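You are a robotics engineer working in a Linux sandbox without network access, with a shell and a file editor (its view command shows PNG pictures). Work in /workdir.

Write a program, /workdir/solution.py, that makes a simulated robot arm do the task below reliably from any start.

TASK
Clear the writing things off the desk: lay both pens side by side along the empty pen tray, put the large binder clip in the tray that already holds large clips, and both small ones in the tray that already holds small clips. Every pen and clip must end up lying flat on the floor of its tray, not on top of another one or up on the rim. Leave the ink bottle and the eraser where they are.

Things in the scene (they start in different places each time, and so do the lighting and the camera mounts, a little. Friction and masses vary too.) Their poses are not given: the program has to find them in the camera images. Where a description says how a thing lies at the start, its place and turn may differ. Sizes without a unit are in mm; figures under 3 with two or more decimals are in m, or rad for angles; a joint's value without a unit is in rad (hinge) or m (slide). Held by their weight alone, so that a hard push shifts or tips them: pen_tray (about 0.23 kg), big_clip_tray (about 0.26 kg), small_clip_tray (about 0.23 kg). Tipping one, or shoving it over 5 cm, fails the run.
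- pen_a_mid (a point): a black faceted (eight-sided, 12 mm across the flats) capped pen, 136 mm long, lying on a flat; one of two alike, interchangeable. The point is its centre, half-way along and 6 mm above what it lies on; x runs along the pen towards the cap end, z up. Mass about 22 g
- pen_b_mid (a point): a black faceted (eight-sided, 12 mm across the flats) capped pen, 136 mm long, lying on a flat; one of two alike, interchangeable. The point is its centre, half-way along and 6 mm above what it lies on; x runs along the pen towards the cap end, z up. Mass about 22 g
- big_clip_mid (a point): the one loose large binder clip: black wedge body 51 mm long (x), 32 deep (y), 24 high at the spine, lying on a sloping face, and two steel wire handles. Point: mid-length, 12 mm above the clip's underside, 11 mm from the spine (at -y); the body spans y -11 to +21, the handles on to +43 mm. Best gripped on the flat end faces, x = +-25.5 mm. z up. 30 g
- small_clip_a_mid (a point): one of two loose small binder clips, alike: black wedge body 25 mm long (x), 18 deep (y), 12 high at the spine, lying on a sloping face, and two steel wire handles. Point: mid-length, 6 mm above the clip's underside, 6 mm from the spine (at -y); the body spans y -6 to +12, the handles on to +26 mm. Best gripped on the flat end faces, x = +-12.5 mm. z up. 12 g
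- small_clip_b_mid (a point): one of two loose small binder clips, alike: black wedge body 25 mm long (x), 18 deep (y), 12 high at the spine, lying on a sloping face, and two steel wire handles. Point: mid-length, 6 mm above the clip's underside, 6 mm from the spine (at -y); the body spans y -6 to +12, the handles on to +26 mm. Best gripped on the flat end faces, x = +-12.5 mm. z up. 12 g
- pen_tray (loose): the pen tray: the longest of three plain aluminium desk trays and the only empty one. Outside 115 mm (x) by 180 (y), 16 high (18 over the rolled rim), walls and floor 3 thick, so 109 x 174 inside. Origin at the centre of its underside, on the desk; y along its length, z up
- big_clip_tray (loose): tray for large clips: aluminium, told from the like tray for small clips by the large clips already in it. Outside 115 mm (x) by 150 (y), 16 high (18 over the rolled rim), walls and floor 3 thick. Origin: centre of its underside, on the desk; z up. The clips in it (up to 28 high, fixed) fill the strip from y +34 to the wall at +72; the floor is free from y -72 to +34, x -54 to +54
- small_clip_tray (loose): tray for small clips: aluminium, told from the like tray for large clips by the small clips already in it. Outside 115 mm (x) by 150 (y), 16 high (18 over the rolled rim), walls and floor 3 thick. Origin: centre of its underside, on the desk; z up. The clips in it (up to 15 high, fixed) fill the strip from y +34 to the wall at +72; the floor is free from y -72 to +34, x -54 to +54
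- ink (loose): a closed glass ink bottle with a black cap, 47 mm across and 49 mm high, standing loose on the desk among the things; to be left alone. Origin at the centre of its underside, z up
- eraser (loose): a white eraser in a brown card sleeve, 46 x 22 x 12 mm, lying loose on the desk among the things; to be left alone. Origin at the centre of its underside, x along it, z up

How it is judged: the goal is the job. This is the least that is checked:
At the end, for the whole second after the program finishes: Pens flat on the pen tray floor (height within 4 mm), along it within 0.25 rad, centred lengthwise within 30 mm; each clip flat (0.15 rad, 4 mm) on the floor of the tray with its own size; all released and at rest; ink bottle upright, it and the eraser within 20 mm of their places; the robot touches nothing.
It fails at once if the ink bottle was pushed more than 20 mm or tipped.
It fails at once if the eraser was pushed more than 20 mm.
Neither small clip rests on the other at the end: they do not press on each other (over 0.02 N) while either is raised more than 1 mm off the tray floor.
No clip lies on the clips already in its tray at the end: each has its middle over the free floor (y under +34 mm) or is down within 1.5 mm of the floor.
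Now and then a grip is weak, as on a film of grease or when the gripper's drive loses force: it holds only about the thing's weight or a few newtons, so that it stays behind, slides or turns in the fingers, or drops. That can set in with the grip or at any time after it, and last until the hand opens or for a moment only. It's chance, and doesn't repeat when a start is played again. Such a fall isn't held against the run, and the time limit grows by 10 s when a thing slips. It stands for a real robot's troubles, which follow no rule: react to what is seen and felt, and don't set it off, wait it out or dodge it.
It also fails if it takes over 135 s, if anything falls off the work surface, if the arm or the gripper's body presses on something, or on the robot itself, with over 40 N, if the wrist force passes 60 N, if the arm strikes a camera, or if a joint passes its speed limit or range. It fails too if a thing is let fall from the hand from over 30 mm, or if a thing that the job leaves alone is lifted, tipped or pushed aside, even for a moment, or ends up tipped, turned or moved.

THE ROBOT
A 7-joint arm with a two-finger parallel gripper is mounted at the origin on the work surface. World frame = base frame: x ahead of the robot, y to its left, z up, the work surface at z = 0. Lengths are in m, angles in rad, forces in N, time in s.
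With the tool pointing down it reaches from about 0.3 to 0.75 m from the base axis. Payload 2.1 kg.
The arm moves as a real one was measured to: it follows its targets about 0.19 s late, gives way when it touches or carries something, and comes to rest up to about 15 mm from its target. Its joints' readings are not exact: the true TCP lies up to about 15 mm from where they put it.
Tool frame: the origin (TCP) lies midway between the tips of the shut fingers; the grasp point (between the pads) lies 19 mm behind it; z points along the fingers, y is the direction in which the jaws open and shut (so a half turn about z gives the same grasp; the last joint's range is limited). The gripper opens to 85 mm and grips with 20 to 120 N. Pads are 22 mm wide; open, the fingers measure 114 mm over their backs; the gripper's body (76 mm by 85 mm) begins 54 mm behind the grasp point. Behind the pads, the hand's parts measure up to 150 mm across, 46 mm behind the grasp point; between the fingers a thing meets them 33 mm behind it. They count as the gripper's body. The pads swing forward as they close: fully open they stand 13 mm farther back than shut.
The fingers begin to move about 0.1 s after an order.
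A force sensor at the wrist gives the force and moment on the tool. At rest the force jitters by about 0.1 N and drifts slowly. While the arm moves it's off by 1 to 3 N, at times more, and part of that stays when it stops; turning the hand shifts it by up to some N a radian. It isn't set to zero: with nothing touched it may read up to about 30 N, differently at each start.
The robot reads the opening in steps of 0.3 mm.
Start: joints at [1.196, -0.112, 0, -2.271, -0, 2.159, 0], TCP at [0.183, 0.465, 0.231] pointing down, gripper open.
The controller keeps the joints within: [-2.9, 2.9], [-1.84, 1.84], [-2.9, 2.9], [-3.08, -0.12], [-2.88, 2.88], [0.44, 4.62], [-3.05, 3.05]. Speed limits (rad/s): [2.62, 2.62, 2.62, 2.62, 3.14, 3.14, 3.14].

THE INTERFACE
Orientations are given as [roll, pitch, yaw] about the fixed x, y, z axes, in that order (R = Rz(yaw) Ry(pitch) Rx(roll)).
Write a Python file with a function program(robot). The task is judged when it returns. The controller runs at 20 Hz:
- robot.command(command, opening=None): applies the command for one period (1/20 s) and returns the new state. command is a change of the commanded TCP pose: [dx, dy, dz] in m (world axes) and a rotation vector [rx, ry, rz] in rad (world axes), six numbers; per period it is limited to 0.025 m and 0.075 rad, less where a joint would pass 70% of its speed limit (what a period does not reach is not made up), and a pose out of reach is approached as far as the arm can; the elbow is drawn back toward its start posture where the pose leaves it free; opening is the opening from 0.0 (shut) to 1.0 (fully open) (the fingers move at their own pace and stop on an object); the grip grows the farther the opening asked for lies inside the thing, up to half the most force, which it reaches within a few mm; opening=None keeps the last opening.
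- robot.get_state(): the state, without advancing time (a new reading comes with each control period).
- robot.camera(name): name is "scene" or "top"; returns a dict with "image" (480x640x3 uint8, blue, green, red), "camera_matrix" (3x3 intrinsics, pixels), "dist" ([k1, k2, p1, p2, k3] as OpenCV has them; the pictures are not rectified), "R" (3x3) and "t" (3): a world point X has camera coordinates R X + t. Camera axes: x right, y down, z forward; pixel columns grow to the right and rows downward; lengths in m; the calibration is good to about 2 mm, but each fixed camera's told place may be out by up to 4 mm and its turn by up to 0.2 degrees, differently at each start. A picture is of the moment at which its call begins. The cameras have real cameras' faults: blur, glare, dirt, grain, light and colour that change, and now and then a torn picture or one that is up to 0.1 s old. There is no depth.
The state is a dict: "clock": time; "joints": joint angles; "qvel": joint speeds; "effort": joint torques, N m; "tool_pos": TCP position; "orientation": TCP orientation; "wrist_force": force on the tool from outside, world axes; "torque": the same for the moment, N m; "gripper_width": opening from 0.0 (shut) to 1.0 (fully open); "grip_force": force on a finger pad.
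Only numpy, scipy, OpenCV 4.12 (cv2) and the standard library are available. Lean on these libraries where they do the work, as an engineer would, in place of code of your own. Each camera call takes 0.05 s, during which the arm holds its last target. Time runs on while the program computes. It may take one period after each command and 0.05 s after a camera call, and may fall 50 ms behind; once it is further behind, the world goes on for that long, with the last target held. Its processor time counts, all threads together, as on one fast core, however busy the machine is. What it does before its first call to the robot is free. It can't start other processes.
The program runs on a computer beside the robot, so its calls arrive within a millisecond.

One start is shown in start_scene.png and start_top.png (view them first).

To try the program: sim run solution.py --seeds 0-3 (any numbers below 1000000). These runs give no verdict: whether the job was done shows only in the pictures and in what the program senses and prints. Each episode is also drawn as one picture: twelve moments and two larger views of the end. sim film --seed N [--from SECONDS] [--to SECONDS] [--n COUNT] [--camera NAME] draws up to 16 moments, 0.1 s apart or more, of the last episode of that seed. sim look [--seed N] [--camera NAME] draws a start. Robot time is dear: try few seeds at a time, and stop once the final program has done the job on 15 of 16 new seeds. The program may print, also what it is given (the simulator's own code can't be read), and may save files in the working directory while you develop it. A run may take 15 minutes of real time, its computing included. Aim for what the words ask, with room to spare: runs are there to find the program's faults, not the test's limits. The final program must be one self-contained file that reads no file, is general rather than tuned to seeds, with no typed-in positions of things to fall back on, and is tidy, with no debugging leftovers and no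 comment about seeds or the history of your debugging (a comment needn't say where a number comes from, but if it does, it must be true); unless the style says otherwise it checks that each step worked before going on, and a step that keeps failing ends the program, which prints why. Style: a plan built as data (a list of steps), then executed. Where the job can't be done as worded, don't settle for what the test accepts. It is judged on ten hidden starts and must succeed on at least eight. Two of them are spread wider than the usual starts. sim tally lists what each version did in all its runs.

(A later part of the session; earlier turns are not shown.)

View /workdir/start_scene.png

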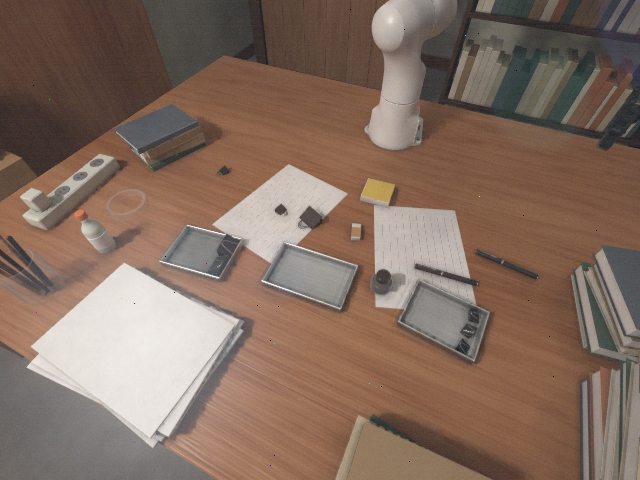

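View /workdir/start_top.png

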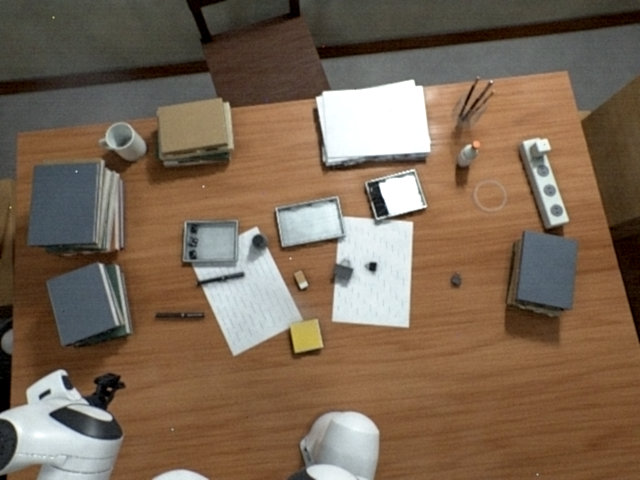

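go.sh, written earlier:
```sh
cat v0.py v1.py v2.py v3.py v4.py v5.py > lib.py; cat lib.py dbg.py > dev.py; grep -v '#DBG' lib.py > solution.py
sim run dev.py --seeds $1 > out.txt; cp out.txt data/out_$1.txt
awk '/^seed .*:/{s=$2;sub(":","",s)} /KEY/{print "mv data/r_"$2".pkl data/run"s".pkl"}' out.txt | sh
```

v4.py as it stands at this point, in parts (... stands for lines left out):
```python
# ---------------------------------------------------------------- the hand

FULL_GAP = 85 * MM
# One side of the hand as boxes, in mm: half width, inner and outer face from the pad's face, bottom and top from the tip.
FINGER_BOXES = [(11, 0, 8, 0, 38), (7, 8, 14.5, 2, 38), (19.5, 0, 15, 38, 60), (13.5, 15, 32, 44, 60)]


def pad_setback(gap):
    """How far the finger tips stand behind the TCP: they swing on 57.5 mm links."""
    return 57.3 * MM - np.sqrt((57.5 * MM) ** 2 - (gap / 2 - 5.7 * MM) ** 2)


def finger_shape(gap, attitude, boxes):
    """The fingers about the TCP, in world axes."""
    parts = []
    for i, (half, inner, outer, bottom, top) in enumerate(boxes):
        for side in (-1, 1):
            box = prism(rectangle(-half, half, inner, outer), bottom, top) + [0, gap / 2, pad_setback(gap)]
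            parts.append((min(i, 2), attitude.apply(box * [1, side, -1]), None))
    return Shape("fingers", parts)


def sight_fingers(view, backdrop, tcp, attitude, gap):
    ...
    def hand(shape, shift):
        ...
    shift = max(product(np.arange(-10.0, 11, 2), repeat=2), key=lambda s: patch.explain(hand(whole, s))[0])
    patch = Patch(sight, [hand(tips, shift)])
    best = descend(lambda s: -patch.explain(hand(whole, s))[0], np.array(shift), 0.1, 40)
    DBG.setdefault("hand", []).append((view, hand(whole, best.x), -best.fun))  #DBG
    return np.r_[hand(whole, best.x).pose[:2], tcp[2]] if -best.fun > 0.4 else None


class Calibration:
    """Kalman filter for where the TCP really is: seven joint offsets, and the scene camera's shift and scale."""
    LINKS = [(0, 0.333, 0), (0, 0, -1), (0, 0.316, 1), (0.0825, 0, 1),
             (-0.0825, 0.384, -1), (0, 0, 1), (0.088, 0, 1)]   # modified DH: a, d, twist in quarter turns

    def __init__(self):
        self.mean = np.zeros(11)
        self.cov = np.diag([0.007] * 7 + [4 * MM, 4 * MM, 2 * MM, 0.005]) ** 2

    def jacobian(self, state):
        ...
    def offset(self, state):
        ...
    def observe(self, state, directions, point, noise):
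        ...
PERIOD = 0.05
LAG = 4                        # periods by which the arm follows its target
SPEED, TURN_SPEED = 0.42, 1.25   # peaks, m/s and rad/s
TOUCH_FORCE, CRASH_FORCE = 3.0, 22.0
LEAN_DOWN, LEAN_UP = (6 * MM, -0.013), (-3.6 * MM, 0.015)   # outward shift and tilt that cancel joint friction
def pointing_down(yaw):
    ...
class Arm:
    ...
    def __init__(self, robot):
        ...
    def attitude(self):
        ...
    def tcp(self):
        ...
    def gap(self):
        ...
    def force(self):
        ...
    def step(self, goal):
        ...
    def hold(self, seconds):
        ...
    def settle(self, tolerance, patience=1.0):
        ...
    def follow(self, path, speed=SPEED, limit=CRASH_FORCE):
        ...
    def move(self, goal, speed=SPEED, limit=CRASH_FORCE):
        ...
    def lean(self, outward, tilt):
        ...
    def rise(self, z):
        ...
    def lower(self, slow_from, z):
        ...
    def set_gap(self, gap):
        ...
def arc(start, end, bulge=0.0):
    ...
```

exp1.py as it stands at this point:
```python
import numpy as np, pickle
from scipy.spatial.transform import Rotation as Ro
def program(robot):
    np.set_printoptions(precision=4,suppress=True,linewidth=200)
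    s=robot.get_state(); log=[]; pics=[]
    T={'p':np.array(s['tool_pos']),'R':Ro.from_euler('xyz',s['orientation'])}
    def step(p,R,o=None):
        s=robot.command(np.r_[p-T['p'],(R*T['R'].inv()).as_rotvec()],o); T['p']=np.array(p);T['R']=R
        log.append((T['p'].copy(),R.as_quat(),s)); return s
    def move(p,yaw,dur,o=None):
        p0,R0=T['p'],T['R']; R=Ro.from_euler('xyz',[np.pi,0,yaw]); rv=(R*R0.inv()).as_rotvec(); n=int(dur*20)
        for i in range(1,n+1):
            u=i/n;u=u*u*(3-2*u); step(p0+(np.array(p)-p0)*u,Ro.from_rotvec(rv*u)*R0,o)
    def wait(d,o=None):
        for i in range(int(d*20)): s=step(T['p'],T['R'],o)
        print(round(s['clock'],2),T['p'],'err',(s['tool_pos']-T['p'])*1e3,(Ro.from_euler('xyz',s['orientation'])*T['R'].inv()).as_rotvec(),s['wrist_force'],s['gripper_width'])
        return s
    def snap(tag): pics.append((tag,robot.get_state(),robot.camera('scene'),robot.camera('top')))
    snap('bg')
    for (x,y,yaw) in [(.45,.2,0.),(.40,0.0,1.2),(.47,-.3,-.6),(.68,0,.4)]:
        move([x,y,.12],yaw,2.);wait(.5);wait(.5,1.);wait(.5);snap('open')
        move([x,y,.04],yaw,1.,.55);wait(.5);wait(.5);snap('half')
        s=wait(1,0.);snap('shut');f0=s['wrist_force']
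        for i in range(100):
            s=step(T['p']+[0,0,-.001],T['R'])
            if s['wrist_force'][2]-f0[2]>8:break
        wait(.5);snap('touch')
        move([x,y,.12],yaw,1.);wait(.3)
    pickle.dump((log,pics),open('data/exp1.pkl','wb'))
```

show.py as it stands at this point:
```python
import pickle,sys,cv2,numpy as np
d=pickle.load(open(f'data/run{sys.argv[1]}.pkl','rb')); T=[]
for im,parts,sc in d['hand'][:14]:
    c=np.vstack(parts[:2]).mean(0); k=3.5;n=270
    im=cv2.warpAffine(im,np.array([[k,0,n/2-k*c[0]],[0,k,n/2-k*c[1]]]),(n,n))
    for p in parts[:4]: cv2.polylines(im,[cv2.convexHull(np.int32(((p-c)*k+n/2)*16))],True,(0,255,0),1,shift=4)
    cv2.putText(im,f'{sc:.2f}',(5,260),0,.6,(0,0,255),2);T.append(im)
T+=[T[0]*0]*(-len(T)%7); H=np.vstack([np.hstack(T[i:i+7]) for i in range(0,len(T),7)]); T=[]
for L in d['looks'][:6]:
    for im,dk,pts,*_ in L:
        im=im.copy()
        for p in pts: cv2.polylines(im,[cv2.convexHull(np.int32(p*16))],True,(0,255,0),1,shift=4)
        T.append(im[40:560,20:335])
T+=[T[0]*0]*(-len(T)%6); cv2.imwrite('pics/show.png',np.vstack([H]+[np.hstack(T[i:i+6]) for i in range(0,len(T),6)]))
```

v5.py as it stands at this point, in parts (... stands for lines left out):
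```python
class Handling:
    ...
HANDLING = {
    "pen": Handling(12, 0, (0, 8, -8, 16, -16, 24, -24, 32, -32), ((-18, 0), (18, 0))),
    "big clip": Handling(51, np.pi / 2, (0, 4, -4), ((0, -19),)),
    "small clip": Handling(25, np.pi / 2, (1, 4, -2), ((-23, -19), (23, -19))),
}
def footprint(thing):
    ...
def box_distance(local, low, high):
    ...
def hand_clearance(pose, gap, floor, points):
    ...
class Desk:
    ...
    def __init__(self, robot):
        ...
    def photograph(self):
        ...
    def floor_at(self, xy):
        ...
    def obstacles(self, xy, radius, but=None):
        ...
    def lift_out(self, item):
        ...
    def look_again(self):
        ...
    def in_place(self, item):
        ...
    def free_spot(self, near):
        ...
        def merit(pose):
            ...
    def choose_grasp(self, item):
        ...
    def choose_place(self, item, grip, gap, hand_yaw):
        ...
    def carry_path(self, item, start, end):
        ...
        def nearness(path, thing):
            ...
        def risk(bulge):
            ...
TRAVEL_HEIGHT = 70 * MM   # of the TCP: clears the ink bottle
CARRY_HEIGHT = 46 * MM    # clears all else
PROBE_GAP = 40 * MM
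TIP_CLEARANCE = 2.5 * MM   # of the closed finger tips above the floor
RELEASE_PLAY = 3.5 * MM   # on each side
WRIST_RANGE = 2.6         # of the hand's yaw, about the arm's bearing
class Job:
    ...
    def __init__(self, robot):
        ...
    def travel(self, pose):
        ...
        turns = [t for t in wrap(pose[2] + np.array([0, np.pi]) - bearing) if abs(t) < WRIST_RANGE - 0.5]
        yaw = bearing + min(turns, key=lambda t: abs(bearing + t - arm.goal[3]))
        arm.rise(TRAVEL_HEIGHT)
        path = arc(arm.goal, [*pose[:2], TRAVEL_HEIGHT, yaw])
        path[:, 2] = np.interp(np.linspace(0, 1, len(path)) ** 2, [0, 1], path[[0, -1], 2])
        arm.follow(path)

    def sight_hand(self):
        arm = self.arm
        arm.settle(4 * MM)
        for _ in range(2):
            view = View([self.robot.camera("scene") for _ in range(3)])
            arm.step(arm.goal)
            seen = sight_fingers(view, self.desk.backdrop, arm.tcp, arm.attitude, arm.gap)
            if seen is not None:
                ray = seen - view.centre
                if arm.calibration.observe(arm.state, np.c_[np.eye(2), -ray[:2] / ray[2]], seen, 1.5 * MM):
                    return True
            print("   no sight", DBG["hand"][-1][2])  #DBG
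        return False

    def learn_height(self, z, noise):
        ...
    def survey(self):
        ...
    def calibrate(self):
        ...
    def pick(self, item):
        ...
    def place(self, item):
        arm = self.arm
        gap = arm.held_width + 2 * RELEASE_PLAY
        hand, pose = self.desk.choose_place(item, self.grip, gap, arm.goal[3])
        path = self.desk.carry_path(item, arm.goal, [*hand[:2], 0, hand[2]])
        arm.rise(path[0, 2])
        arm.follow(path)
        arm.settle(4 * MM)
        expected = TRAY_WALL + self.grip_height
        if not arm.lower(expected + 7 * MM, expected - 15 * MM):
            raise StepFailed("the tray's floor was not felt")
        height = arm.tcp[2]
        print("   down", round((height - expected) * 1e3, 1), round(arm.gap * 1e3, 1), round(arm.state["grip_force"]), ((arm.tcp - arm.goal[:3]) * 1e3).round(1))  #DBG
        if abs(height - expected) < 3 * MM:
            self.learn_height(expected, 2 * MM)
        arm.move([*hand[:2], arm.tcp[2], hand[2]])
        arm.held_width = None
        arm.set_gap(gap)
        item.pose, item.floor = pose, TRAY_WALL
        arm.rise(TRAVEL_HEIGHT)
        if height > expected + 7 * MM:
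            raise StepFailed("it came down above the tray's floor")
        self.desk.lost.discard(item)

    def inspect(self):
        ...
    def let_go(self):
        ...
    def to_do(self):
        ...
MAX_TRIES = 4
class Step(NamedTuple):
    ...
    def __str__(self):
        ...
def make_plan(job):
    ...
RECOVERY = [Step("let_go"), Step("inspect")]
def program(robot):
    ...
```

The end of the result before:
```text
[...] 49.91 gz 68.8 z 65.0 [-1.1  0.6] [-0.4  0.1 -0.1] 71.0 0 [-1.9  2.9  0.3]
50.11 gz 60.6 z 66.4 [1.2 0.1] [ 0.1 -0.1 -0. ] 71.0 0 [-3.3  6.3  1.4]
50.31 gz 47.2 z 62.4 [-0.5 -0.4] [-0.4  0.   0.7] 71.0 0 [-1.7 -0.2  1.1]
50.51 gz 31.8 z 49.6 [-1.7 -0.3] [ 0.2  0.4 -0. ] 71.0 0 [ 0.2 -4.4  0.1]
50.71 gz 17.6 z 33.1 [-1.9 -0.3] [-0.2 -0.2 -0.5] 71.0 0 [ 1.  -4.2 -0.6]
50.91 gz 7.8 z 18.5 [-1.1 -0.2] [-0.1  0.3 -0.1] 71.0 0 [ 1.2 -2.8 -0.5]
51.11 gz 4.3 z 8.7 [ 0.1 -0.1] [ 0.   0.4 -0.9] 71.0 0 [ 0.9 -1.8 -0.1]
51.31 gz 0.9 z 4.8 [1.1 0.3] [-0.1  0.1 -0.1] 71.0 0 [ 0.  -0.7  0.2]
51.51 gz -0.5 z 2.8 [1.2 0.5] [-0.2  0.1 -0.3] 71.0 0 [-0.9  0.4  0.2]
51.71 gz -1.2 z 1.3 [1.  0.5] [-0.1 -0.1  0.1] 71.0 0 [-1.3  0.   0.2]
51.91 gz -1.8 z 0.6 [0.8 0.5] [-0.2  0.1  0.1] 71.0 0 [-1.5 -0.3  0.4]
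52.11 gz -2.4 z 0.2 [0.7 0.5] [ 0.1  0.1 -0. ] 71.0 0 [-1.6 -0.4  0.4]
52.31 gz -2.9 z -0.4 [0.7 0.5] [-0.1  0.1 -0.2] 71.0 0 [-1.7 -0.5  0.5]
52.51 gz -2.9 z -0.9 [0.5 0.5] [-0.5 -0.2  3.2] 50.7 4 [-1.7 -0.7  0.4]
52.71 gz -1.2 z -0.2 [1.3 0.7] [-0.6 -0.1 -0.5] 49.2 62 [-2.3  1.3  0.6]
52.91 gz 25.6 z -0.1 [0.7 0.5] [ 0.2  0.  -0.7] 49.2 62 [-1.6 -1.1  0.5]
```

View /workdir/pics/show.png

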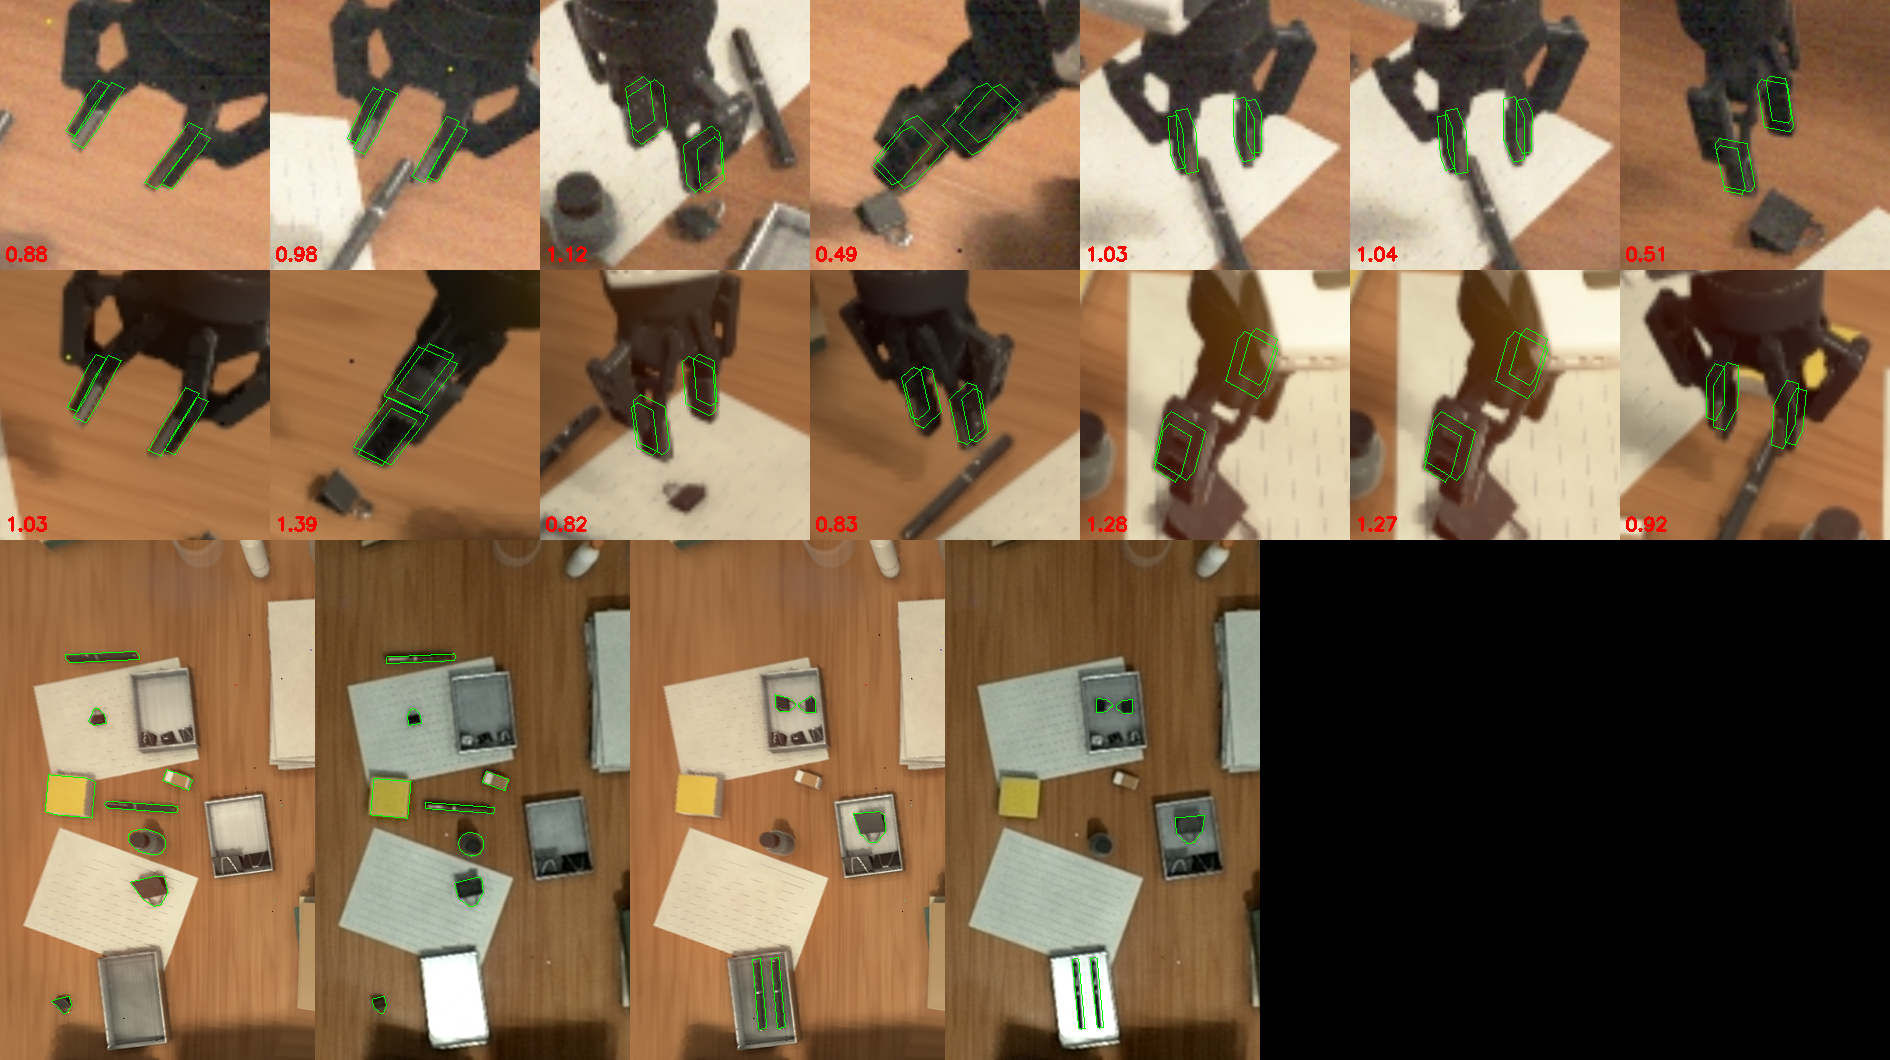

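```bash
cd /workdir; python3 - <<'E'
s=open('v4.py').read()
a=s.index("def finger_shape"); b=s.index("class Calibration")
s=s[:a]+'''HP = dict(pw=11, pt=7.5, bw=7, bt=14, b0=2, fw=13.5, fr=6, sw=19.5, sr=6, cw=13.5, cr=6.5, px=28, py=20, ph=75)


def hand_shape(gap, attitude, fingers_only=False):
    """The hand about its TCP, in world axes. Below, points are in mm: (from the middle, up from the TCP)."""
    def bar(half, radius, *joints):
        rim = np.vstack([np.add(joint, circle(radius)[::2]) for joint in joints])
        return prism(rim, -half, half)[:, [2, 0, 1]]

    h = HP
    tip = np.array([gap / 2, pad_setback(gap)]) / MM
    swing = 0.7 - np.arcsin((tip[0] - 5.7) / 57.5)
    knuckle, heel, elbow = tip + [7.5, 44.5], tip + [25.5, 51], [30.6, 107.7] + turn(-swing) @ [31.5, 3.8]
    finger = [(1, bar(h['pw'], 0, *(tip + rectangle(0, h['pt'], 0, 37.5)))),
              (0, bar(h['bw'], 0, *(tip + rectangle(h['pt'], h['bt'], h['b0'], 42)))),
              (0, bar(h['fw'], h['fr'], knuckle, heel))]
    rest = [(0, bar(h['sw'], h['sr'], knuckle, (13.2, 101.7))), (0, bar(h['cw'], h['cr'], heel, elbow)),
            (0, bar(10, 7, elbow, (30.6, 107.7))), (0, bar(h['px'], 0, (0, h['ph']), (h['py'], h['ph'] + 10), (38, 105), (38, 160), (0, 160)))]
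    return Shape("hand", [(shade, attitude.apply(points * [1, side, -1]), None)
                          for shade, points in finger + ([] if fingers_only else rest) for side in (-1, 1)])


def sight_fingers(view, backdrop, tcp, attitude, gap, ignore=False):
    """Where the scene camera has the TCP, given its height, or None if the fingers cannot be made out."""
    def hand(shape, shift):
        return Thing(shape, np.r_[tcp[:2] + np.multiply(shift, CELL), 0], tcp[2])

    def cost(shift):
        return -patch.explain(hand(whole, shift))[0]

    fingers, whole = hand_shape(gap, attitude, fingers_only=True), hand_shape(gap, attitude)
    image = view.map()
    near = hand(fingers, (0, 0)).mask(view, 22) & ~hand(whole, (0, 0)).mask(view, 7)
    gain = np.median((image[near] + 1) / (backdrop[near] + 1), axis=0)
    sight = Sight(view, image, CAMERA_BLUR["scene"], np.zeros(MAP_SHAPE), np.zeros(MAP_SHAPE, bool) | ignore,
                  background=backdrop * gain)
    patch = Patch(sight, [hand(fingers, shift) for shift in product((-4, 4), repeat=2)])
    shift = min(product(np.arange(-10.0, 11, 2.5), repeat=2), key=cost)
    patch = Patch(sight, [hand(fingers, shift)])
    best = descend(cost, np.array(shift), 0.1, 40)
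    DBG.setdefault("hand", []).append((view, hand(whole, best.x), -best.fun))  #DBG
    DBG["patch"] = patch  #DBG
    return np.r_[hand(whole, best.x).pose[:2], tcp[2]] if -best.fun > 0.4 else None


'''+s[b:]
open('v4.py','w').write(s)
E
cat v0.py v1.py v2.py v3.py v4.py v5.py > lib.py
cat > t7.py <<'E'
from lib import *
import pickle,util
np.set_printoptions(precision=1,suppress=True,linewidth=200)
log,pics=pickle.load(open('data/exp1.pkl','rb')); back=View(util.load(0)['scene']).map()
C=[(View([a]),back,s['tool_pos']-[0,0,.0085*length(s['tool_pos'][:2])],Rotation.from_euler('xyz',s['orientation']),s['gripper_width']*.085) for _,s,a,b in pics[1:]]
for sd in (0,1,2):
    d=pickle.load(open(f'data/run{sd}.pkl','rb')); c=util.load(sd)['scene'][0]; L=d['log']
    idx=[i+1 for i in np.flatnonzero(np.diff(L[:,0])>.19) if L[i,3]<.1 and abs(L[i+1,0]-L[i,0]-.2)<.02]
    for im,parts,sc in d['hand']:
        v=View([dict(c,image=im)]); i=min(idx,key=lambda i:length(v.pixels(L[i,5:8]+[0,0,.02])-np.vstack(parts[:2]).mean(0)))
        C.append((v,d['looks'][0][0][0].astype('f'),L[i,5:8],Rotation.from_rotvec(-L[i,13:])*pointing_down(L[i,4]),L[i,11]))
def run():
    R=[]
    for c in C: sight_fingers(*c); R.append((DBG['patch'],*DBG['hand'][-1]))
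    return R
for it in range(3):
    R=run()
    def tot(): return np.mean([p.explain(Thing(hand_shape(c[4],c[3]),t.pose,t.floor))[0] for c,(p,v,t,s) in zip(C,R)])
    for k in HP:
        v0=HP[k]; sc={}
        for dv in (-2,-1,-.5,0,.5,1,2): HP[k]=v0+dv*(3 if k in('px','py','ph') else 1); sc[HP[k]]=tot()-.0003*abs(dv)
        HP[k]=max(sc,key=sc.get)
    print(tot(),HP)
R=run();T=[]
for c,(p,v,t,sc) in zip(C,R):
    print(c[2]*1e3,(t.pose[:2]-c[2][:2])*1e3,round(sc,2))
    m=v.pixels(t.world(np.array([0,0,.035])));k=3;n=270
    im=cv2.warpAffine(v.image,np.array([[k,0,n/2-k*m[0]],[0,k,n/2-k*m[1]]]),(n,n)).astype(np.uint8); M=np.zeros((n,n),np.uint8)
    for _,q,_ in t.shape.parts: fill(M,(v.pixels(t.world(q))-m)*k+n/2)
    im[M>cv2.erode(M,disc(1))]=(0,255,0);T.append(im)
T=T[-35:];cv2.imwrite('pics/show.png',np.vstack([np.hstack(T[i:i+7]) for i in range(0,35,7)]))
E
OMP_NUM_THREADS=1 python3 t7.py
```

View /workdir/pics/show.png

```text
0.95498308052503 {'pw': 11, 'pt': 8.0, 'bw': 6.5, 'bt': 13, 'b0': 1.5, 'fw': 11.5, 'fr': 8, 'sw': 17.5, 'sr': 4, 'cw': 14.0, 'cr': 7.0, 'px': 22, 'py': 21.5, 'ph': 76.5}
1.0263120492156799 {'pw': 10.5, 'pt': 8.0, 'bw': 6.0, 'bt': 13, 'b0': 2.0, 'fw': 9.5, 'fr': 7.5, 'sw': 16.5, 'sr': 4.5, 'cw': 13.5, 'cr': 7.0, 'px': 20.5, 'py': 21.5, 'ph': 76.5}
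1.0606282283840378 {'pw': 10.5, 'pt': 8.0, 'bw': 5.5, 'bt': 13, 'b0': 3.0, 'fw': 8.5, 'fr': 7.5, 'sw': 15.5, 'sr': 5.0, 'cw': 13.0, 'cr': 7.0, 'px': 19.0, 'py': 21.5, 'ph': 76.5}
[444.4 195.9 115.3] [-13.3   0.3] 0.75
[445.9 197.2  34.8] [-14.9  -0.5] 0.54
[445.6 198.   34.6] [-15.   -0.6] 1.24
[443.8 197.5  -0.2] [-14.4  -1.1] 1.38
[399.7   1.1 113.7] [-15.   -2.5] 0.71
[393.9   0.8  36.1] [-14.8  -3.8] 0.95
[394.    0.9  36.2] [-13.1  -3.1] 0.99
[393.5   0.9  -0.1] [-11.6  -4.7] 0.77
[ 468.6 -297.   112.9] [-13.  -3.] 1.05
[ 465.2 -295.    33.9] [-12.4  -2.2] 1.1
[ 465.7 -294.1   33.7] [-12.6  -2.1] 0.87
[ 464.6 -293.    -0.1] [-11.4  -0. ] 0.76
[678.3   0.1 111.3] [-11.8  -0.2] 0.88
[674.1   0.5  32. ] [-12.4  -0. ] 1.03
[674.    0.5  31.8] [-10.7   0.8] 1.58
[672.5   0.7  -0.1] [-9.9 -0. ] 1.29
[349.7 359.   69.1] [-9.7 -2.6] 1.12
[329.7 279.3  65.4] [ 2.9 -2. ] 1.03
[536.5 -59.1  64.6] [ 3.  -9.5] 1.72
[419.1 405.4  64.6] [3.3 0.4] 1.33
[418.7 -72.3  71.3] [3.9 1.7] 1.18
[418.7 -72.3  71.3] [ 4.2 -0.4] 1.16
[ 319.5 -294.6   66.1] [4.5 0.9] 0.63
[349.7 359.   69.3] [ 1.1 -4.1] 1.22
[453.6 249.1  69.3] [ 0.9 -0.9] 1.99
[472.7 -34.7  65. ] [3.8 0.1] 1.84
[472.8 145.2  66.2] [5.7 0.4] 1.43
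[ 355.  -248.2   65.3] [-4.7 -8.9] 0.76
[ 347.6 -370.5   65.2] [7.7 3. ] 1.03
[316.2 322.6  69.6] [-2.5 -1.3] 1.21
[326.9 403.4  69.3] [3.9 0.9] 1.17
[ 398.  -158.9   65.5] [ 0.8 -2. ] 1.25
[ 409.  -278.8   65.9] [5.3 5.7] 1.09
[504.  171.9  65.1] [-46.4 -20.2] -0.02
[504.  171.9  65.1] [-44.4 -21.1] -0.01
[475.8  13.8  65.2] [4.9 2.5] 1.23
```

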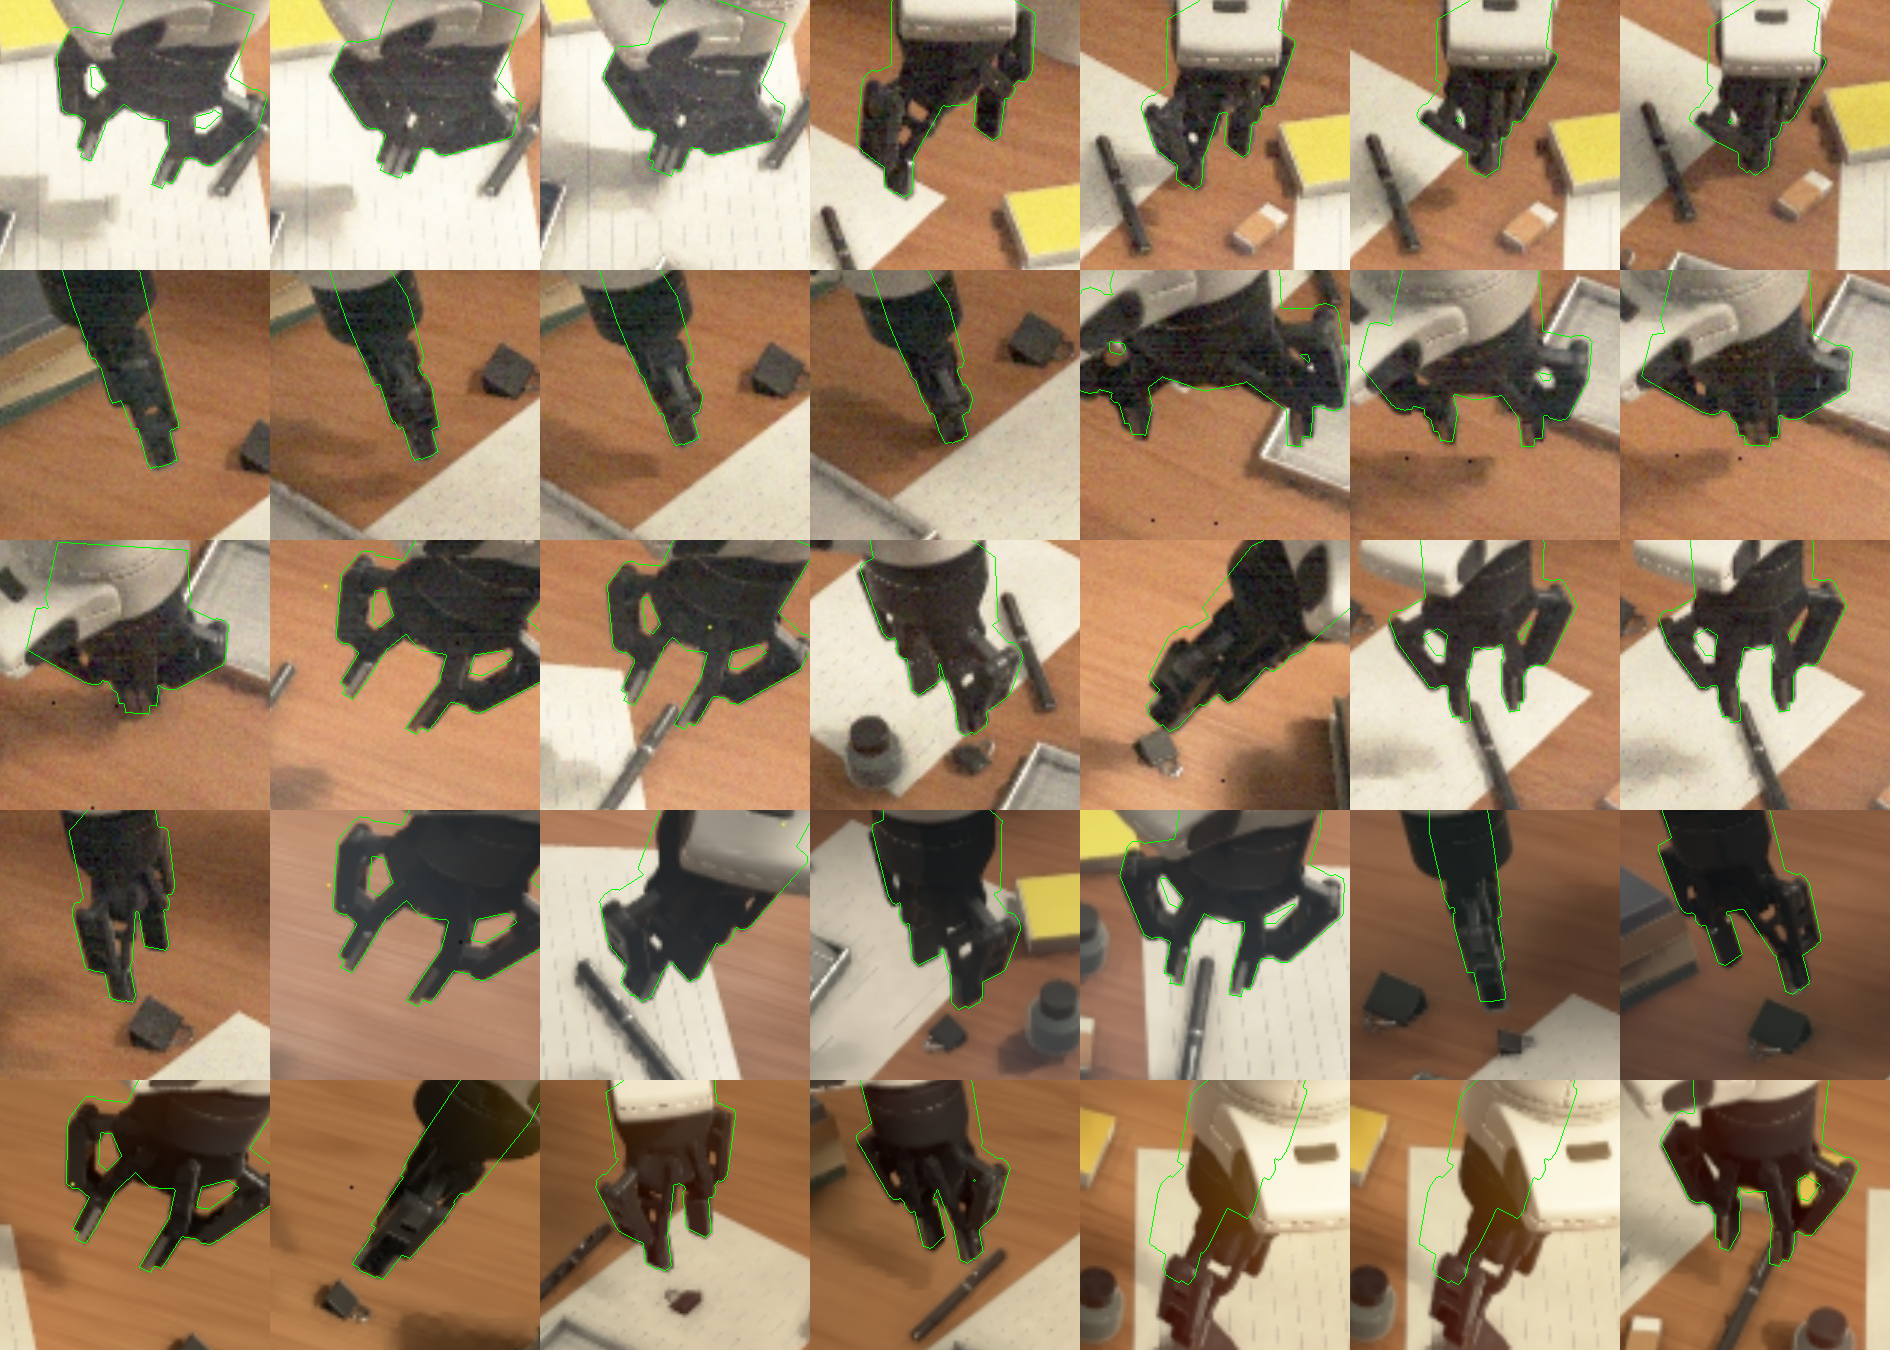

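```bash
cd /workdir; python3 - <<'E'
import re
s=open('v4.py').read()
H={'pw': 10.5, 'pt': 8, 'bw': 6, 'bt': 13, 'b0': 2, 'fw': 9, 'fr': 7.5, 'sw': 16, 'sr': 5, 'cw': 13, 'cr': 7, 'px': 19, 'py': 21.5, 'ph': 76.5}
s=s.replace("h['ph'] + 10","86.5")
s=re.sub(r"h\['(\w+)'\]",lambda m:str(H[m[1]]),s); s=re.sub(r"HP = dict.*\n\n\n","",s).replace("    h = HP\n","")
s=s.replace("(30.6, 107.7))), (0, bar(19, 0, (0, 76.5), (21.5, 86.5), (38, 105), (38, 160), (0, 160)))]","(30.6, 107.7))), (0, bar(19, 0, (0, 76.5), (21.5, 86.5), (38, 110), (0, 110))),\n            (0, prism(circle(37.5), 118, 165))]")
s=s.replace('''    near = hand(fingers, (0, 0)).mask(view, 22) & ~hand(whole, (0, 0)).mask(view, 7)
''','''    for part in WRIST:
        ignore = ignore | hand(Shape("wrist", [(0, attitude.apply(part), None)]), (0, 0)).mask(view, 4)
    near = hand(fingers, (0, 0)).mask(view, 22) & ~hand(whole, (0, 0)).mask(view, 7) & ~ignore
    if not near.any() or np.mean(ignore[hand(fingers, (0, 0)).mask(view, 4)]) > 0.7:
        return None
''').replace('''np.zeros(MAP_SHAPE, bool) | ignore,
                  background''','ignore, background')
s=s.replace('''

def pad_setback''','''# The white wrist and the knob on its side, in the tool frame: they can hide the fingers.
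WRIST = [prism(circle(48), -165, -260), to_world([0, 0, np.pi / 4], prism(rectangle(0, 92, -30, 30), -175, -210))]


def pad_setback''',1)
s=s.replace("[0.007] * 7 + [4 * MM, 4 * MM, 2 * MM, 0.005]","[0.0045] * 7 + [5 * MM, 5 * MM, 2 * MM, 0.005]")
open('v4.py','w').write(s)
s=open('v5.py').read()
s=s.replace('''    def sight_hand(self):
        arm = self.arm
''','''    def sight_hand(self, held=None):
        """Correct the calibration by where the scene camera sees the fingers; False if it does not."""
        arm = self.arm
''').replace('''            seen = sight_fingers(view, self.desk.backdrop, arm.tcp, arm.attitude, arm.gap)
''','''            ignore = held is not None and held.mask(view, 3)
            seen = sight_fingers(view, self.desk.backdrop, arm.tcp, arm.attitude, arm.gap, ignore)
''').replace('''        arm.settle(4 * MM)
        expected =''','''        self.sight_hand(held=Thing(item.shape, pose, arm.goal[2] - self.grip_height))
        arm.settle(3 * MM)
        expected =''')
open('v5.py','w').write(s)
s=open('t7.py').read()
s=s[:s.index('for it in range(3)')]+s[s.index('R=run();T=[]'):]
open('t7.py','w').write(s)
E
cat v0.py v1.py v2.py v3.py v4.py v5.py > lib.py; OMP_NUM_THREADS=1 python3 t7.py | tail -24;  sh go.sh 3-6; cat out.txt
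```

```text
[678.3   0.1 111.3] [-12.4  -0.1] 1.01
[674.1   0.5  32. ] [-13.2  -0.4] 0.92
[674.    0.5  31.8] [-11.2   0.9] 1.55
[672.5   0.7  -0.1] [-10.   0.] 1.2
[349.7 359.   69.1] [-9.8 -2.4] 1.09
[329.7 279.3  65.4] [ 2.7 -2. ] 1.0
[536.5 -59.1  64.6] [ 2.5 -9.7] 1.69
[419.1 405.4  64.6] [2.8 0.8] 1.45
[418.7 -72.3  71.3] [3.2 1.5] 1.14
[418.7 -72.3  71.3] [ 3.7 -0.7] 1.14
[ 319.5 -294.6   66.1] [3.8 0.2] 0.62
[349.7 359.   69.3] [ 1.1 -4. ] 1.19
[453.6 249.1  69.3] [ 1.  -0.8] 1.93
[472.7 -34.7  65. ] [3.7 0.4] 1.79
[472.8 145.2  66.2] [5.4 0.3] 1.42
[ 355.  -248.2   65.3] [ -7.8 -11.8] 0.77
[ 347.6 -370.5   65.2] [7.4 2.9] 1.06
[316.2 322.6  69.6] [-2.7 -1.2] 1.19
[326.9 403.4  69.3] [2.5 1.3] 1.16
[ 398.  -158.9   65.5] [ 0.5 -1.8] 1.22
[ 409.  -278.8   65.9] [4.4 4.9] 1.09
[504.  171.9  65.1] [2.8 1.1] 1.15
[504.  171.9  65.1] [2.5 1. ] 1.16
[475.8  13.8  65.2] [4.7 2.5] 1.26
seed 3: ran (80.97 s, 7.47 s of it while the program computed)
  peaks (forces smoothed over 0.04 s; joint_speed as a share of its limit): {'wrist_N': 11.23, 'joint_speed': 0.57}
  printed:
    KEY 1211
      0.1 s  survey
    [('note pad', [0.347, 0.009, 1.36], 0.0), ('pen', [0.446, 0.255, 1.252], 0.96), ('pen', [0.427, -0.247, 2.775], 0.54), ('big clip', [0.348, 0.251, 2.195], 1.26), ('ink bottle', [0.509, -0.113, 0.398], 1.13), ('small clip', [0.429, -0.363, -2.386], 0.96), ('small clip', [0.474, 0.032, -0.307], 0.76), ('eraser', [0.499, 0.095, 0.443], 1.21)]
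      6.7 s  calibrate
       obs [0.35 0.36 0.07] [-1.6 -3.2] [0. 0. 0.] 0.3 0.67
       obs [0.35 0.36 0.  ] [-4.1] [-1.8 -3.  -0.3] 1.9 False
     12.1 s  pick big clip
       grasp [0. 0.] 71 42
       obs [0.35 0.25 0.07] [-4.9  1.4] [-6.2 -1.4 -4.1] 5.5 0.92
       grip 49.2 63 [1.4 1.  3.2]
     18.1 s  place big clip
       obs [ 0.65 -0.33  0.05] [7.1 0.1] [-9.6  4.2 -5.9] 3.1 1.23
       down 1.6 49.2 63 [-0.1  0.2  8.1]
       obs [ 0.64 -0.33  0.01] [-1.6] [-3.8  4.5 -5.8] 0.6 False
     25.5 s  pick small clip
       grasp [-0.  1.] 45 67
       obs [ 0.43 -0.37  0.07] [ 0.1 -2.4] [-3.7  3.5 -5. ] 1.1 1.17
       grip 22.3 59 [ 0.9 -1.   2.5]
     32.3 s  place small clip
       obs [0.55 0.22 0.07] [-0.6 -0.6] [-7.7  1.7 -5. ] 0.3 1.04
       down -0.2 22.3 59 [1.2 0.7 9. ]
       obs [0.55 0.22 0.01] [0.2] [-8.3  1.3 -5. ] 0.0 False
     39.2 s  pick pen
       grasp [0. 0.] 32 39
       obs [0.45 0.25 0.07] [-3.4  0.8] [-8.3  0.5 -4.4] 4.1 1.37
       grip 9.5 60 [ 1.3 -0.3  2.3]
     44.9 s  place pen
       obs [ 0.61 -0.1   0.07] [-1.4 -1. ] [-5.9  3.  -5.3] 1.1 2.07
       down 0.5 9.5 61 [ 1.6 -0.2  8.8]
       obs [ 0.61 -0.1   0.01] [-0.5] [-6.6  2.9 -5.2] 0.1 False
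     51.6 s  pick small clip
       grasp [0. 1.] 45 37
       obs [0.48 0.03 0.07] [-0.4 -1.6] [-7.7  1.3 -4.3] 1.0 1.11
       grip 22.3 59 [ 1.4 -0.1  2.4]
     57.6 s  place small clip
       obs [0.59 0.22 0.05] [ 0.3 -0.2] [-8.7  1.2 -5.5] 0.0 1.14
       down 0.3 22.3 59 [1.6 0.4 5. ]
       obs [0.6  0.22 0.01] [-0.3] [-8.9  1.2 -5.5] 0.0 False
     63.3 s  pick pen
       grasp [0. 0.] 32 100
       obs [ 0.43 -0.25  0.07] [0.5 1.5] [-5.5  1.7 -4.4] 0.8 1.11
       grip 9.5 60 [1.5 0.1 2.4]
     69.4 s  place pen
       obs [ 0.64 -0.1   0.05] [ 1.3 -1.1] [-6.3  2.8 -5.6] 1.1 1.43
       down 0.3 9.5 61 [ 2.1 -0.5  5.9]
       obs [ 0.65 -0.11  0.01] [-0.3] [-6.4  2.8 -5.6] 0.0 False
     75.3 s  inspect
       seen pen [ 0.601 -0.098  1.602] [-2.  3. 10.] 0.5
       seen pen [ 0.637 -0.098  1.608] [-1.  2. 16.] 0.5
       seen big clip [ 0.638 -0.326  3.015] [ -2.   4. -32.] 1.18
       seen small clip [ 0.547  0.221 -1.496] [ 6.  1. 71.] 1.06
       seen small clip [ 0.588  0.219 -1.411] [  1.  -1. 157.] 1.29
    Done: both pens and all three clips were seen in their trays.
seed 4: ran (80.95 s, 7.95 s of it while the program computed)
  peaks (forces smoothed over 0.04 s; joint_speed as a share of its limit): {'wrist_N': 17.89, 'joint_speed': 0.63}
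  printed:
    KEY 41069
      0.1 s  survey
    [('note pad', [0.296, -0.006, 0.785], 0.0), ('pen', [0.531, -0.19, 1.799], 0.83), ('pen', [0.329, 0.3, 0.219], 0.44), ('big clip', [0.334, -0.367, -2.673], 1.21), ('ink bottle', [0.667, -0.026, 0.514], 0.64), ('small clip', [0.44, 0.159, -2.779], 2.4), ('small clip', [0.467, -0.086, 0.906], 1.32), ('eraser', [0.496, -0.05, -0.376], 1.6)]
      5.9 s  calibrate
       obs [0.38 0.4  0.07] [-7.  -1.4] [0. 0. 0.] 1.2 1.04
       obs [0.39 0.4  0.  ] [-5.7] [-5.8 -1.5  0.9] 3.3 False
     11.4 s  pick pen
       grasp [0. 0.] 32 100
       obs [0.34 0.3  0.07] [-2.6 -1.2] [-11.1   0.1  -4.3] 1.7 1.16
       grip 9.5 60 [1.  0.8 2.4]
     17.1 s  place pen
       obs [0.59 0.29 0.05] [-0.6  1.3] [-13.1   1.9  -5.3] 0.4 2.52
             place pen failed: it slipped out of the fingers
     21.0 s  let_go
     21.8 s  inspect
       seen pen [ 0.531 -0.19   1.801] [ 0. -0.  2.] 0.87
       seen big clip [ 0.334 -0.367 -2.678] [-0.  0. -6.] 1.52
       seen small clip [ 0.44   0.159 -2.779] [0. 0. 0.] 2.1
       seen small clip [ 0.467 -0.086  0.894] [  0.  -0. -13.] 1.7
       seen pen [0.608 0.279 1.457] [ 279.  -21. 1238.] 1.2
     24.8 s  pick small clip
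       grasp [0. 1.] 45 41
       obs [0.45 0.16 0.08] [-2.9 -0.5] [-12.6   2.   -4.4] 2.4 1.42
       grip 22.3 59 [0.9 1.5 2.4]
     31.0 s  place small clip
       obs [ 0.65 -0.23  0.07] [ 4.9 -4.2] [-12.5   5.9  -5.8] 5.7 1.49
       down 0.9 22.3 59 [ 0.5 -0.1  8.3]
       obs [ 0.64 -0.23  0.01] [-0.9] [-9.4  3.5 -5.4] 0.2 False
     38.7 s  pick pen
       grasp [0. 0.] 32 26
       obs [ 0.54 -0.19  0.07] [ 1.7 -2.7] [-9.9  2.8 -4.9] 2.7 1.34
       grip 9.5 60 [ 1.  -0.2  2. ]
     44.6 s  place pen
       obs [0.59 0.28 0.07] [-2.6  1. ] [-12.4   2.2  -5.2] 2.7 2.67
       down 5.6 8.0 59 [1.8 0.5 8.5]
     50.8 s  pick big clip
       grasp [0. 0.] 71 100
       obs [ 0.34 -0.37  0.07] [-0.5 -0.2] [-7.7  0.6 -4.4] 0.1 1.37
       grip 49.2 63 [ 1.8 -0.9  3.6]
     57.8 s  place big clip
       obs [0.57 0.06 0.07] [-1.9 -5.3] [-11.3   2.3  -4.6] 12.4 1.37
       down -0.0 49.2 64 [ 1.2 -0.2  4.7]
       obs [0.58 0.06 0.01] [0.] [-11.8   1.6  -4.5] 0.0 False
     64.1 s  pick small clip
       grasp [-2.  1.] 33 4
       obs [ 0.47 -0.09  0.07] [-0.6  0.2] [-10.7   0.9  -4.2] 0.2 2.27
       grip 22.1 59 [ 1.4 -0.5  2.6]
     69.4 s  place small clip
       obs [ 0.69 -0.23  0.05] [ 1.3 -1.4] [-8.7  2.2 -5.4] 1.1 1.25
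       down 11.5 22.1 60 [-8.6  3.4  6.3]
             place small clip failed: it came down above the tray's floor
     74.3 s  let_go
     74.3 s  inspect
       seen pen [0.583 0.285 1.464] [ 4. -3. 25.] 0.91
       seen pen [0.606 0.279 1.448] [-2.  0. -9.] 0.95
       seen big clip [0.566 0.058 3.031] [  3.  -4. -10.] 2.27
       seen small clip [ 0.639 -0.222  1.624] [ 6.  2. 59.] 0.97
       seen small clip [ 0.683 -0.217  1.581] [ 4.  6. 16.] 0.85
    Done: both pens and all three clips were seen in their trays.
seed 5: ran (78.87 s, 6.07 s of it while the program computed)
  peaks (forces smoothed over 0.04 s; joint_speed as a share of its limit): {'wrist_N': 10.78, 'joint_speed': 0.58}
  printed:
    KEY 55973
      0.1 s  survey
    [('note pad', [0.339, 0.018, 1.249], 0.0), ('pen', [0.485, 0.177, 2.283], 1.29), ('pen', [0.45, -0.375, 0.512], 0.38), ('big clip', [0.412, -0.235, 2.353], 2.45), ('ink bottle', [0.552, 0.051, 0.109], 0.59), ('small clip', [0.432, 0.3, -0.357], 1.62), ('small clip', [0.535, -0.027, -2.212], 1.54), ('eraser', [0.541, -0.092, 2.861], 1.19)]
      5.3 s  calibrate
       obs [0.35 0.36 0.07] [-3.  -3.8] [0. 0. 0.] 0.6 1.06
       obs [0.35 0.36 0.  ] [-4.2] [-3.1 -3.6 -0.2] 1.9 False
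     10.7 s  pick small clip
       grasp [0. 1.] 45 48
       obs [0.44 0.3  0.07] [-12.7   4.5] [-7.7 -1.5 -4.5] 38.2 1.25
       no sight 1.2515387852832558
       obs [0.44 0.3  0.07] [-9.   3.5] [-7.7 -1.5 -4.5] 19.7 1.17
       grip 22.3 59 [1.1 0.5 2.6]
     17.7 s  place small clip
       obs [ 0.65 -0.03  0.07] [ 6.5 -2.5] [-13.1   5.6  -5.4] 6.1 1.42
       down 0.3 22.3 60 [-1.7  0.   5. ]
       obs [ 0.64 -0.03  0.01] [-0.3] [-8.7  4.1 -5. ] 0.0 False
     24.6 s  pick small clip
       grasp [-0.  1.] 45 13
       obs [ 0.54 -0.03  0.07] [ 0.4 -0.8] [-8.5  3.2 -4.6] 0.2 1.51
       grip 22.3 59 [ 1.5 -0.   2.2]
     30.5 s  place small clip
       obs [ 0.69 -0.03  0.07] [1.6 1. ] [-7.9  4.2 -5.2] 1.0 1.23
       down 0.6 22.3 59 [ 1.3 -0.5  8. ]
       obs [ 0.69 -0.03  0.01] [-0.6] [-7.7  4.6 -5.2] 0.1 False
     35.9 s  pick pen
       grasp [0. 0.] 32 96
       obs [0.49 0.17 0.07] [0.9 0.4] [-9.9  1.5 -4.5] 0.4 1.68
       grip 9.5 60 [1.3 0.4 2. ]
     41.9 s  place pen
       obs [ 0.64 -0.3   0.07] [ 1.5 -3.3] [-4.5  4.6 -5.7] 3.3 1.01
       down 0.8 9.5 61 [ 0.3 -0.2  4.6]
       obs [ 0.63 -0.3   0.01] [-0.8] [-4.   3.6 -5.3] 0.2 False
     48.5 s  pick pen
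       grasp [0. 0.] 32 82
       obs [ 0.45 -0.37  0.07] [ 0.8 -0.4] [-3.3  2.1 -4.9] 0.2 0.82
       grip 9.5 61 [ 1.  -0.9  1.7]
     54.8 s  place pen
       obs [ 0.67 -0.3   0.05] [ 0.5 -2.2] [-3.2  3.8 -5.2] 1.6 0.98
       down 1.0 9.5 61 [-1.4  0.5  7.5]
       obs [ 0.67 -0.3   0.01] [-1.] [-3.3  3.4 -5.1] 0.2 False
     60.7 s  pick big clip
       grasp [0. 0.] 71 100
       obs [ 0.42 -0.23  0.07] [0.7 0.4] [-5.1  1.2 -4.2] 0.2 0.75
       grip 49.2 63 [ 1.6 -0.9  2.8]
     67.0 s  place big clip
       no sight 0.7532093467745159
       no sight 0.7532093467745159
       down 0.9 49.2 64 [-1.2 -0.5  5.6]
       obs [0.68 0.21 0.01] [-0.9] [-9.2  3.6 -5. ] 0.2 False
     73.0 s  inspect
       seen pen [ 0.634 -0.285  1.528] [ 5.  8. 23.] 0.7
       seen pen [ 0.668 -0.296  1.522] [ 3. -1. 17.] 0.56
       seen big clip [0.672 0.214 2.994] [  1.  -3. -14.] 2.26
       seen small clip [ 0.636 -0.026 -1.587] [ 5. -1. 64.] 1.77
       seen small clip [ 0.679 -0.03  -1.612] [ 3. -1. 38.] 1.85
    Done: both pens and all three clips were seen in their trays.
seed 6: ran (79.17 s, 7.32 s of it while the program computed)
  peaks (forces smoothed over 0.04 s; joint_speed as a share of its limit): {'wrist_N': 9.29, 'joint_speed': 0.55}
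  printed:
    KEY 38488
      0.1 s  survey
    [('note pad', [0.354, 0.058, 0.611], 0.0), ('pen', [0.45, 0.326, 0.614], 0.72), ('pen', [0.389, -0.334, 1.624], 0.6), ('big clip', [0.532, -0.091, -1.501], 2.32), ('ink bottle', [0.625, -0.13, 0.587], 0.78), ('small clip', [0.504, 0.164, 0.035], 2.12), ('small clip', [0.47, -0.072, 1.976], 1.5), ('eraser', [0.519, 0.095, -2.551], 2.16)]
      6.5 s  calibrate
       obs [0.35 0.36 0.07] [-2.  -2.7] [0. 0. 0.] 0.3 1.17
       obs [0.35 0.36 0.  ] [-4.1] [-2.1 -2.5 -0.1] 1.9 False
     11.9 s  pick pen
       grasp [0. 0.] 32 65
       obs [0.46 0.33 0.07] [-3.9  1.6] [-6.6 -0.7 -4.6] 3.7 1.62
       grip 9.5 60 [0.9 0.9 2.2]
     17.8 s  place pen
       obs [ 0.48 -0.25  0.05] [ 1.2 -6.8] [-7.1  5.4 -4.5] 3.4 1.12
       down 0.8 9.5 61 [-0.5  0.2  7.3]
       obs [ 0.48 -0.24  0.01] [-0.8] [-5.9  0.1 -4.2] 0.2 False
     24.6 s  pick pen
       grasp [0. 0.] 32 11
       obs [ 0.4  -0.33  0.07] [2.4 0.7] [-5.5 -0.3 -4.1] 1.3 1.2
       grip 9.5 61 [ 1.3 -0.1  2.3]
     33.1 s  place pen
       obs [ 0.52 -0.25  0.05] [-0.2 -1.5] [-4.7  0.7 -4.3] 0.7 1.19
       down 0.3 9.5 62 [-1.9  1.   5. ]
       obs [ 0.51 -0.24  0.01] [-0.3] [-4.9  0.3 -4.2] 0.0 False
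     38.3 s  pick big clip
       grasp [0. 0.] 71 12
       obs [ 0.54 -0.09  0.07] [-0.   2.3] [-5.6  0.4 -4.1] 1.8 0.94
       grip 48.9 62 [ 2.1 -0.1  3.6]
     44.4 s  place big clip
       obs [0.61 0.34 0.07] [-1.4  5.6] [-7.7  0.9 -4.7] 10.1 1.65
       down 0.3 48.9 63 [0.6 0.5 5. ]
       obs [0.61 0.34 0.01] [-0.3] [-8.3  2.5 -4.6] 0.0 False
     50.7 s  pick small clip
       grasp [0. 1.] 45 39
       obs [0.51 0.16 0.07] [-1.9  0.8] [-7.5  1.3 -4.2] 1.7 1.87
       grip 22.3 59 [1.1 0.3 2.2]
     56.5 s  place small clip
       obs [ 0.63 -0.01  0.04] [0.8 0.5] [-6.   2.  -4.7] 0.3 1.28
       down 0.6 22.3 59 [ 0.7 -0.1  5.3]
       obs [ 0.63 -0.01  0.01] [-0.6] [-6.   2.2 -4.6] 0.1 False
     62.5 s  pick small clip
       grasp [-0.  1.] 45 42
       obs [ 0.47 -0.07  0.07] [1.8 2.7] [-6.1  0.9 -4.1] 4.1 1.09
       grip 22.3 59 [ 1.2 -0.3  2.6]
     68.0 s  place small clip
       obs [ 0.7  -0.01  0.07] [0.9 0.7] [-5.3  3.  -4.8] 0.5 1.79
       down 1.2 22.3 59 [-1.5 -0.   5. ]
       obs [ 0.69 -0.01  0.01] [-1.2] [-5.5  3.1 -4.8] 0.3 False
     74.0 s  inspect
       seen pen [ 0.478 -0.238  1.554] [ 6.  4. 12.] 0.73
       seen pen [ 0.513 -0.244  1.523] [  5.  -1. -19.] 0.61
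       seen big clip [ 0.6    0.334 -0.051] [ 3. -2. -0.] 2.05
       seen small clip [ 0.63  -0.009 -1.392] [ 4.  2. 69.] 1.83
       seen small clip [ 0.691 -0.002  1.701] [ 1.  3. 20.] 1.67
    Done: both pens and all three clips were seen in their trays.
seed 3 drawn, picture: /workdir/pics/film_58_3.png
seed 4 drawn, picture: /workdir/pics/film_58_4.png
seed 5 drawn, picture: /workdir/pics/film_58_5.png
seed 6 drawn, picture: /workdir/pics/film_58_6.png
4 run
```

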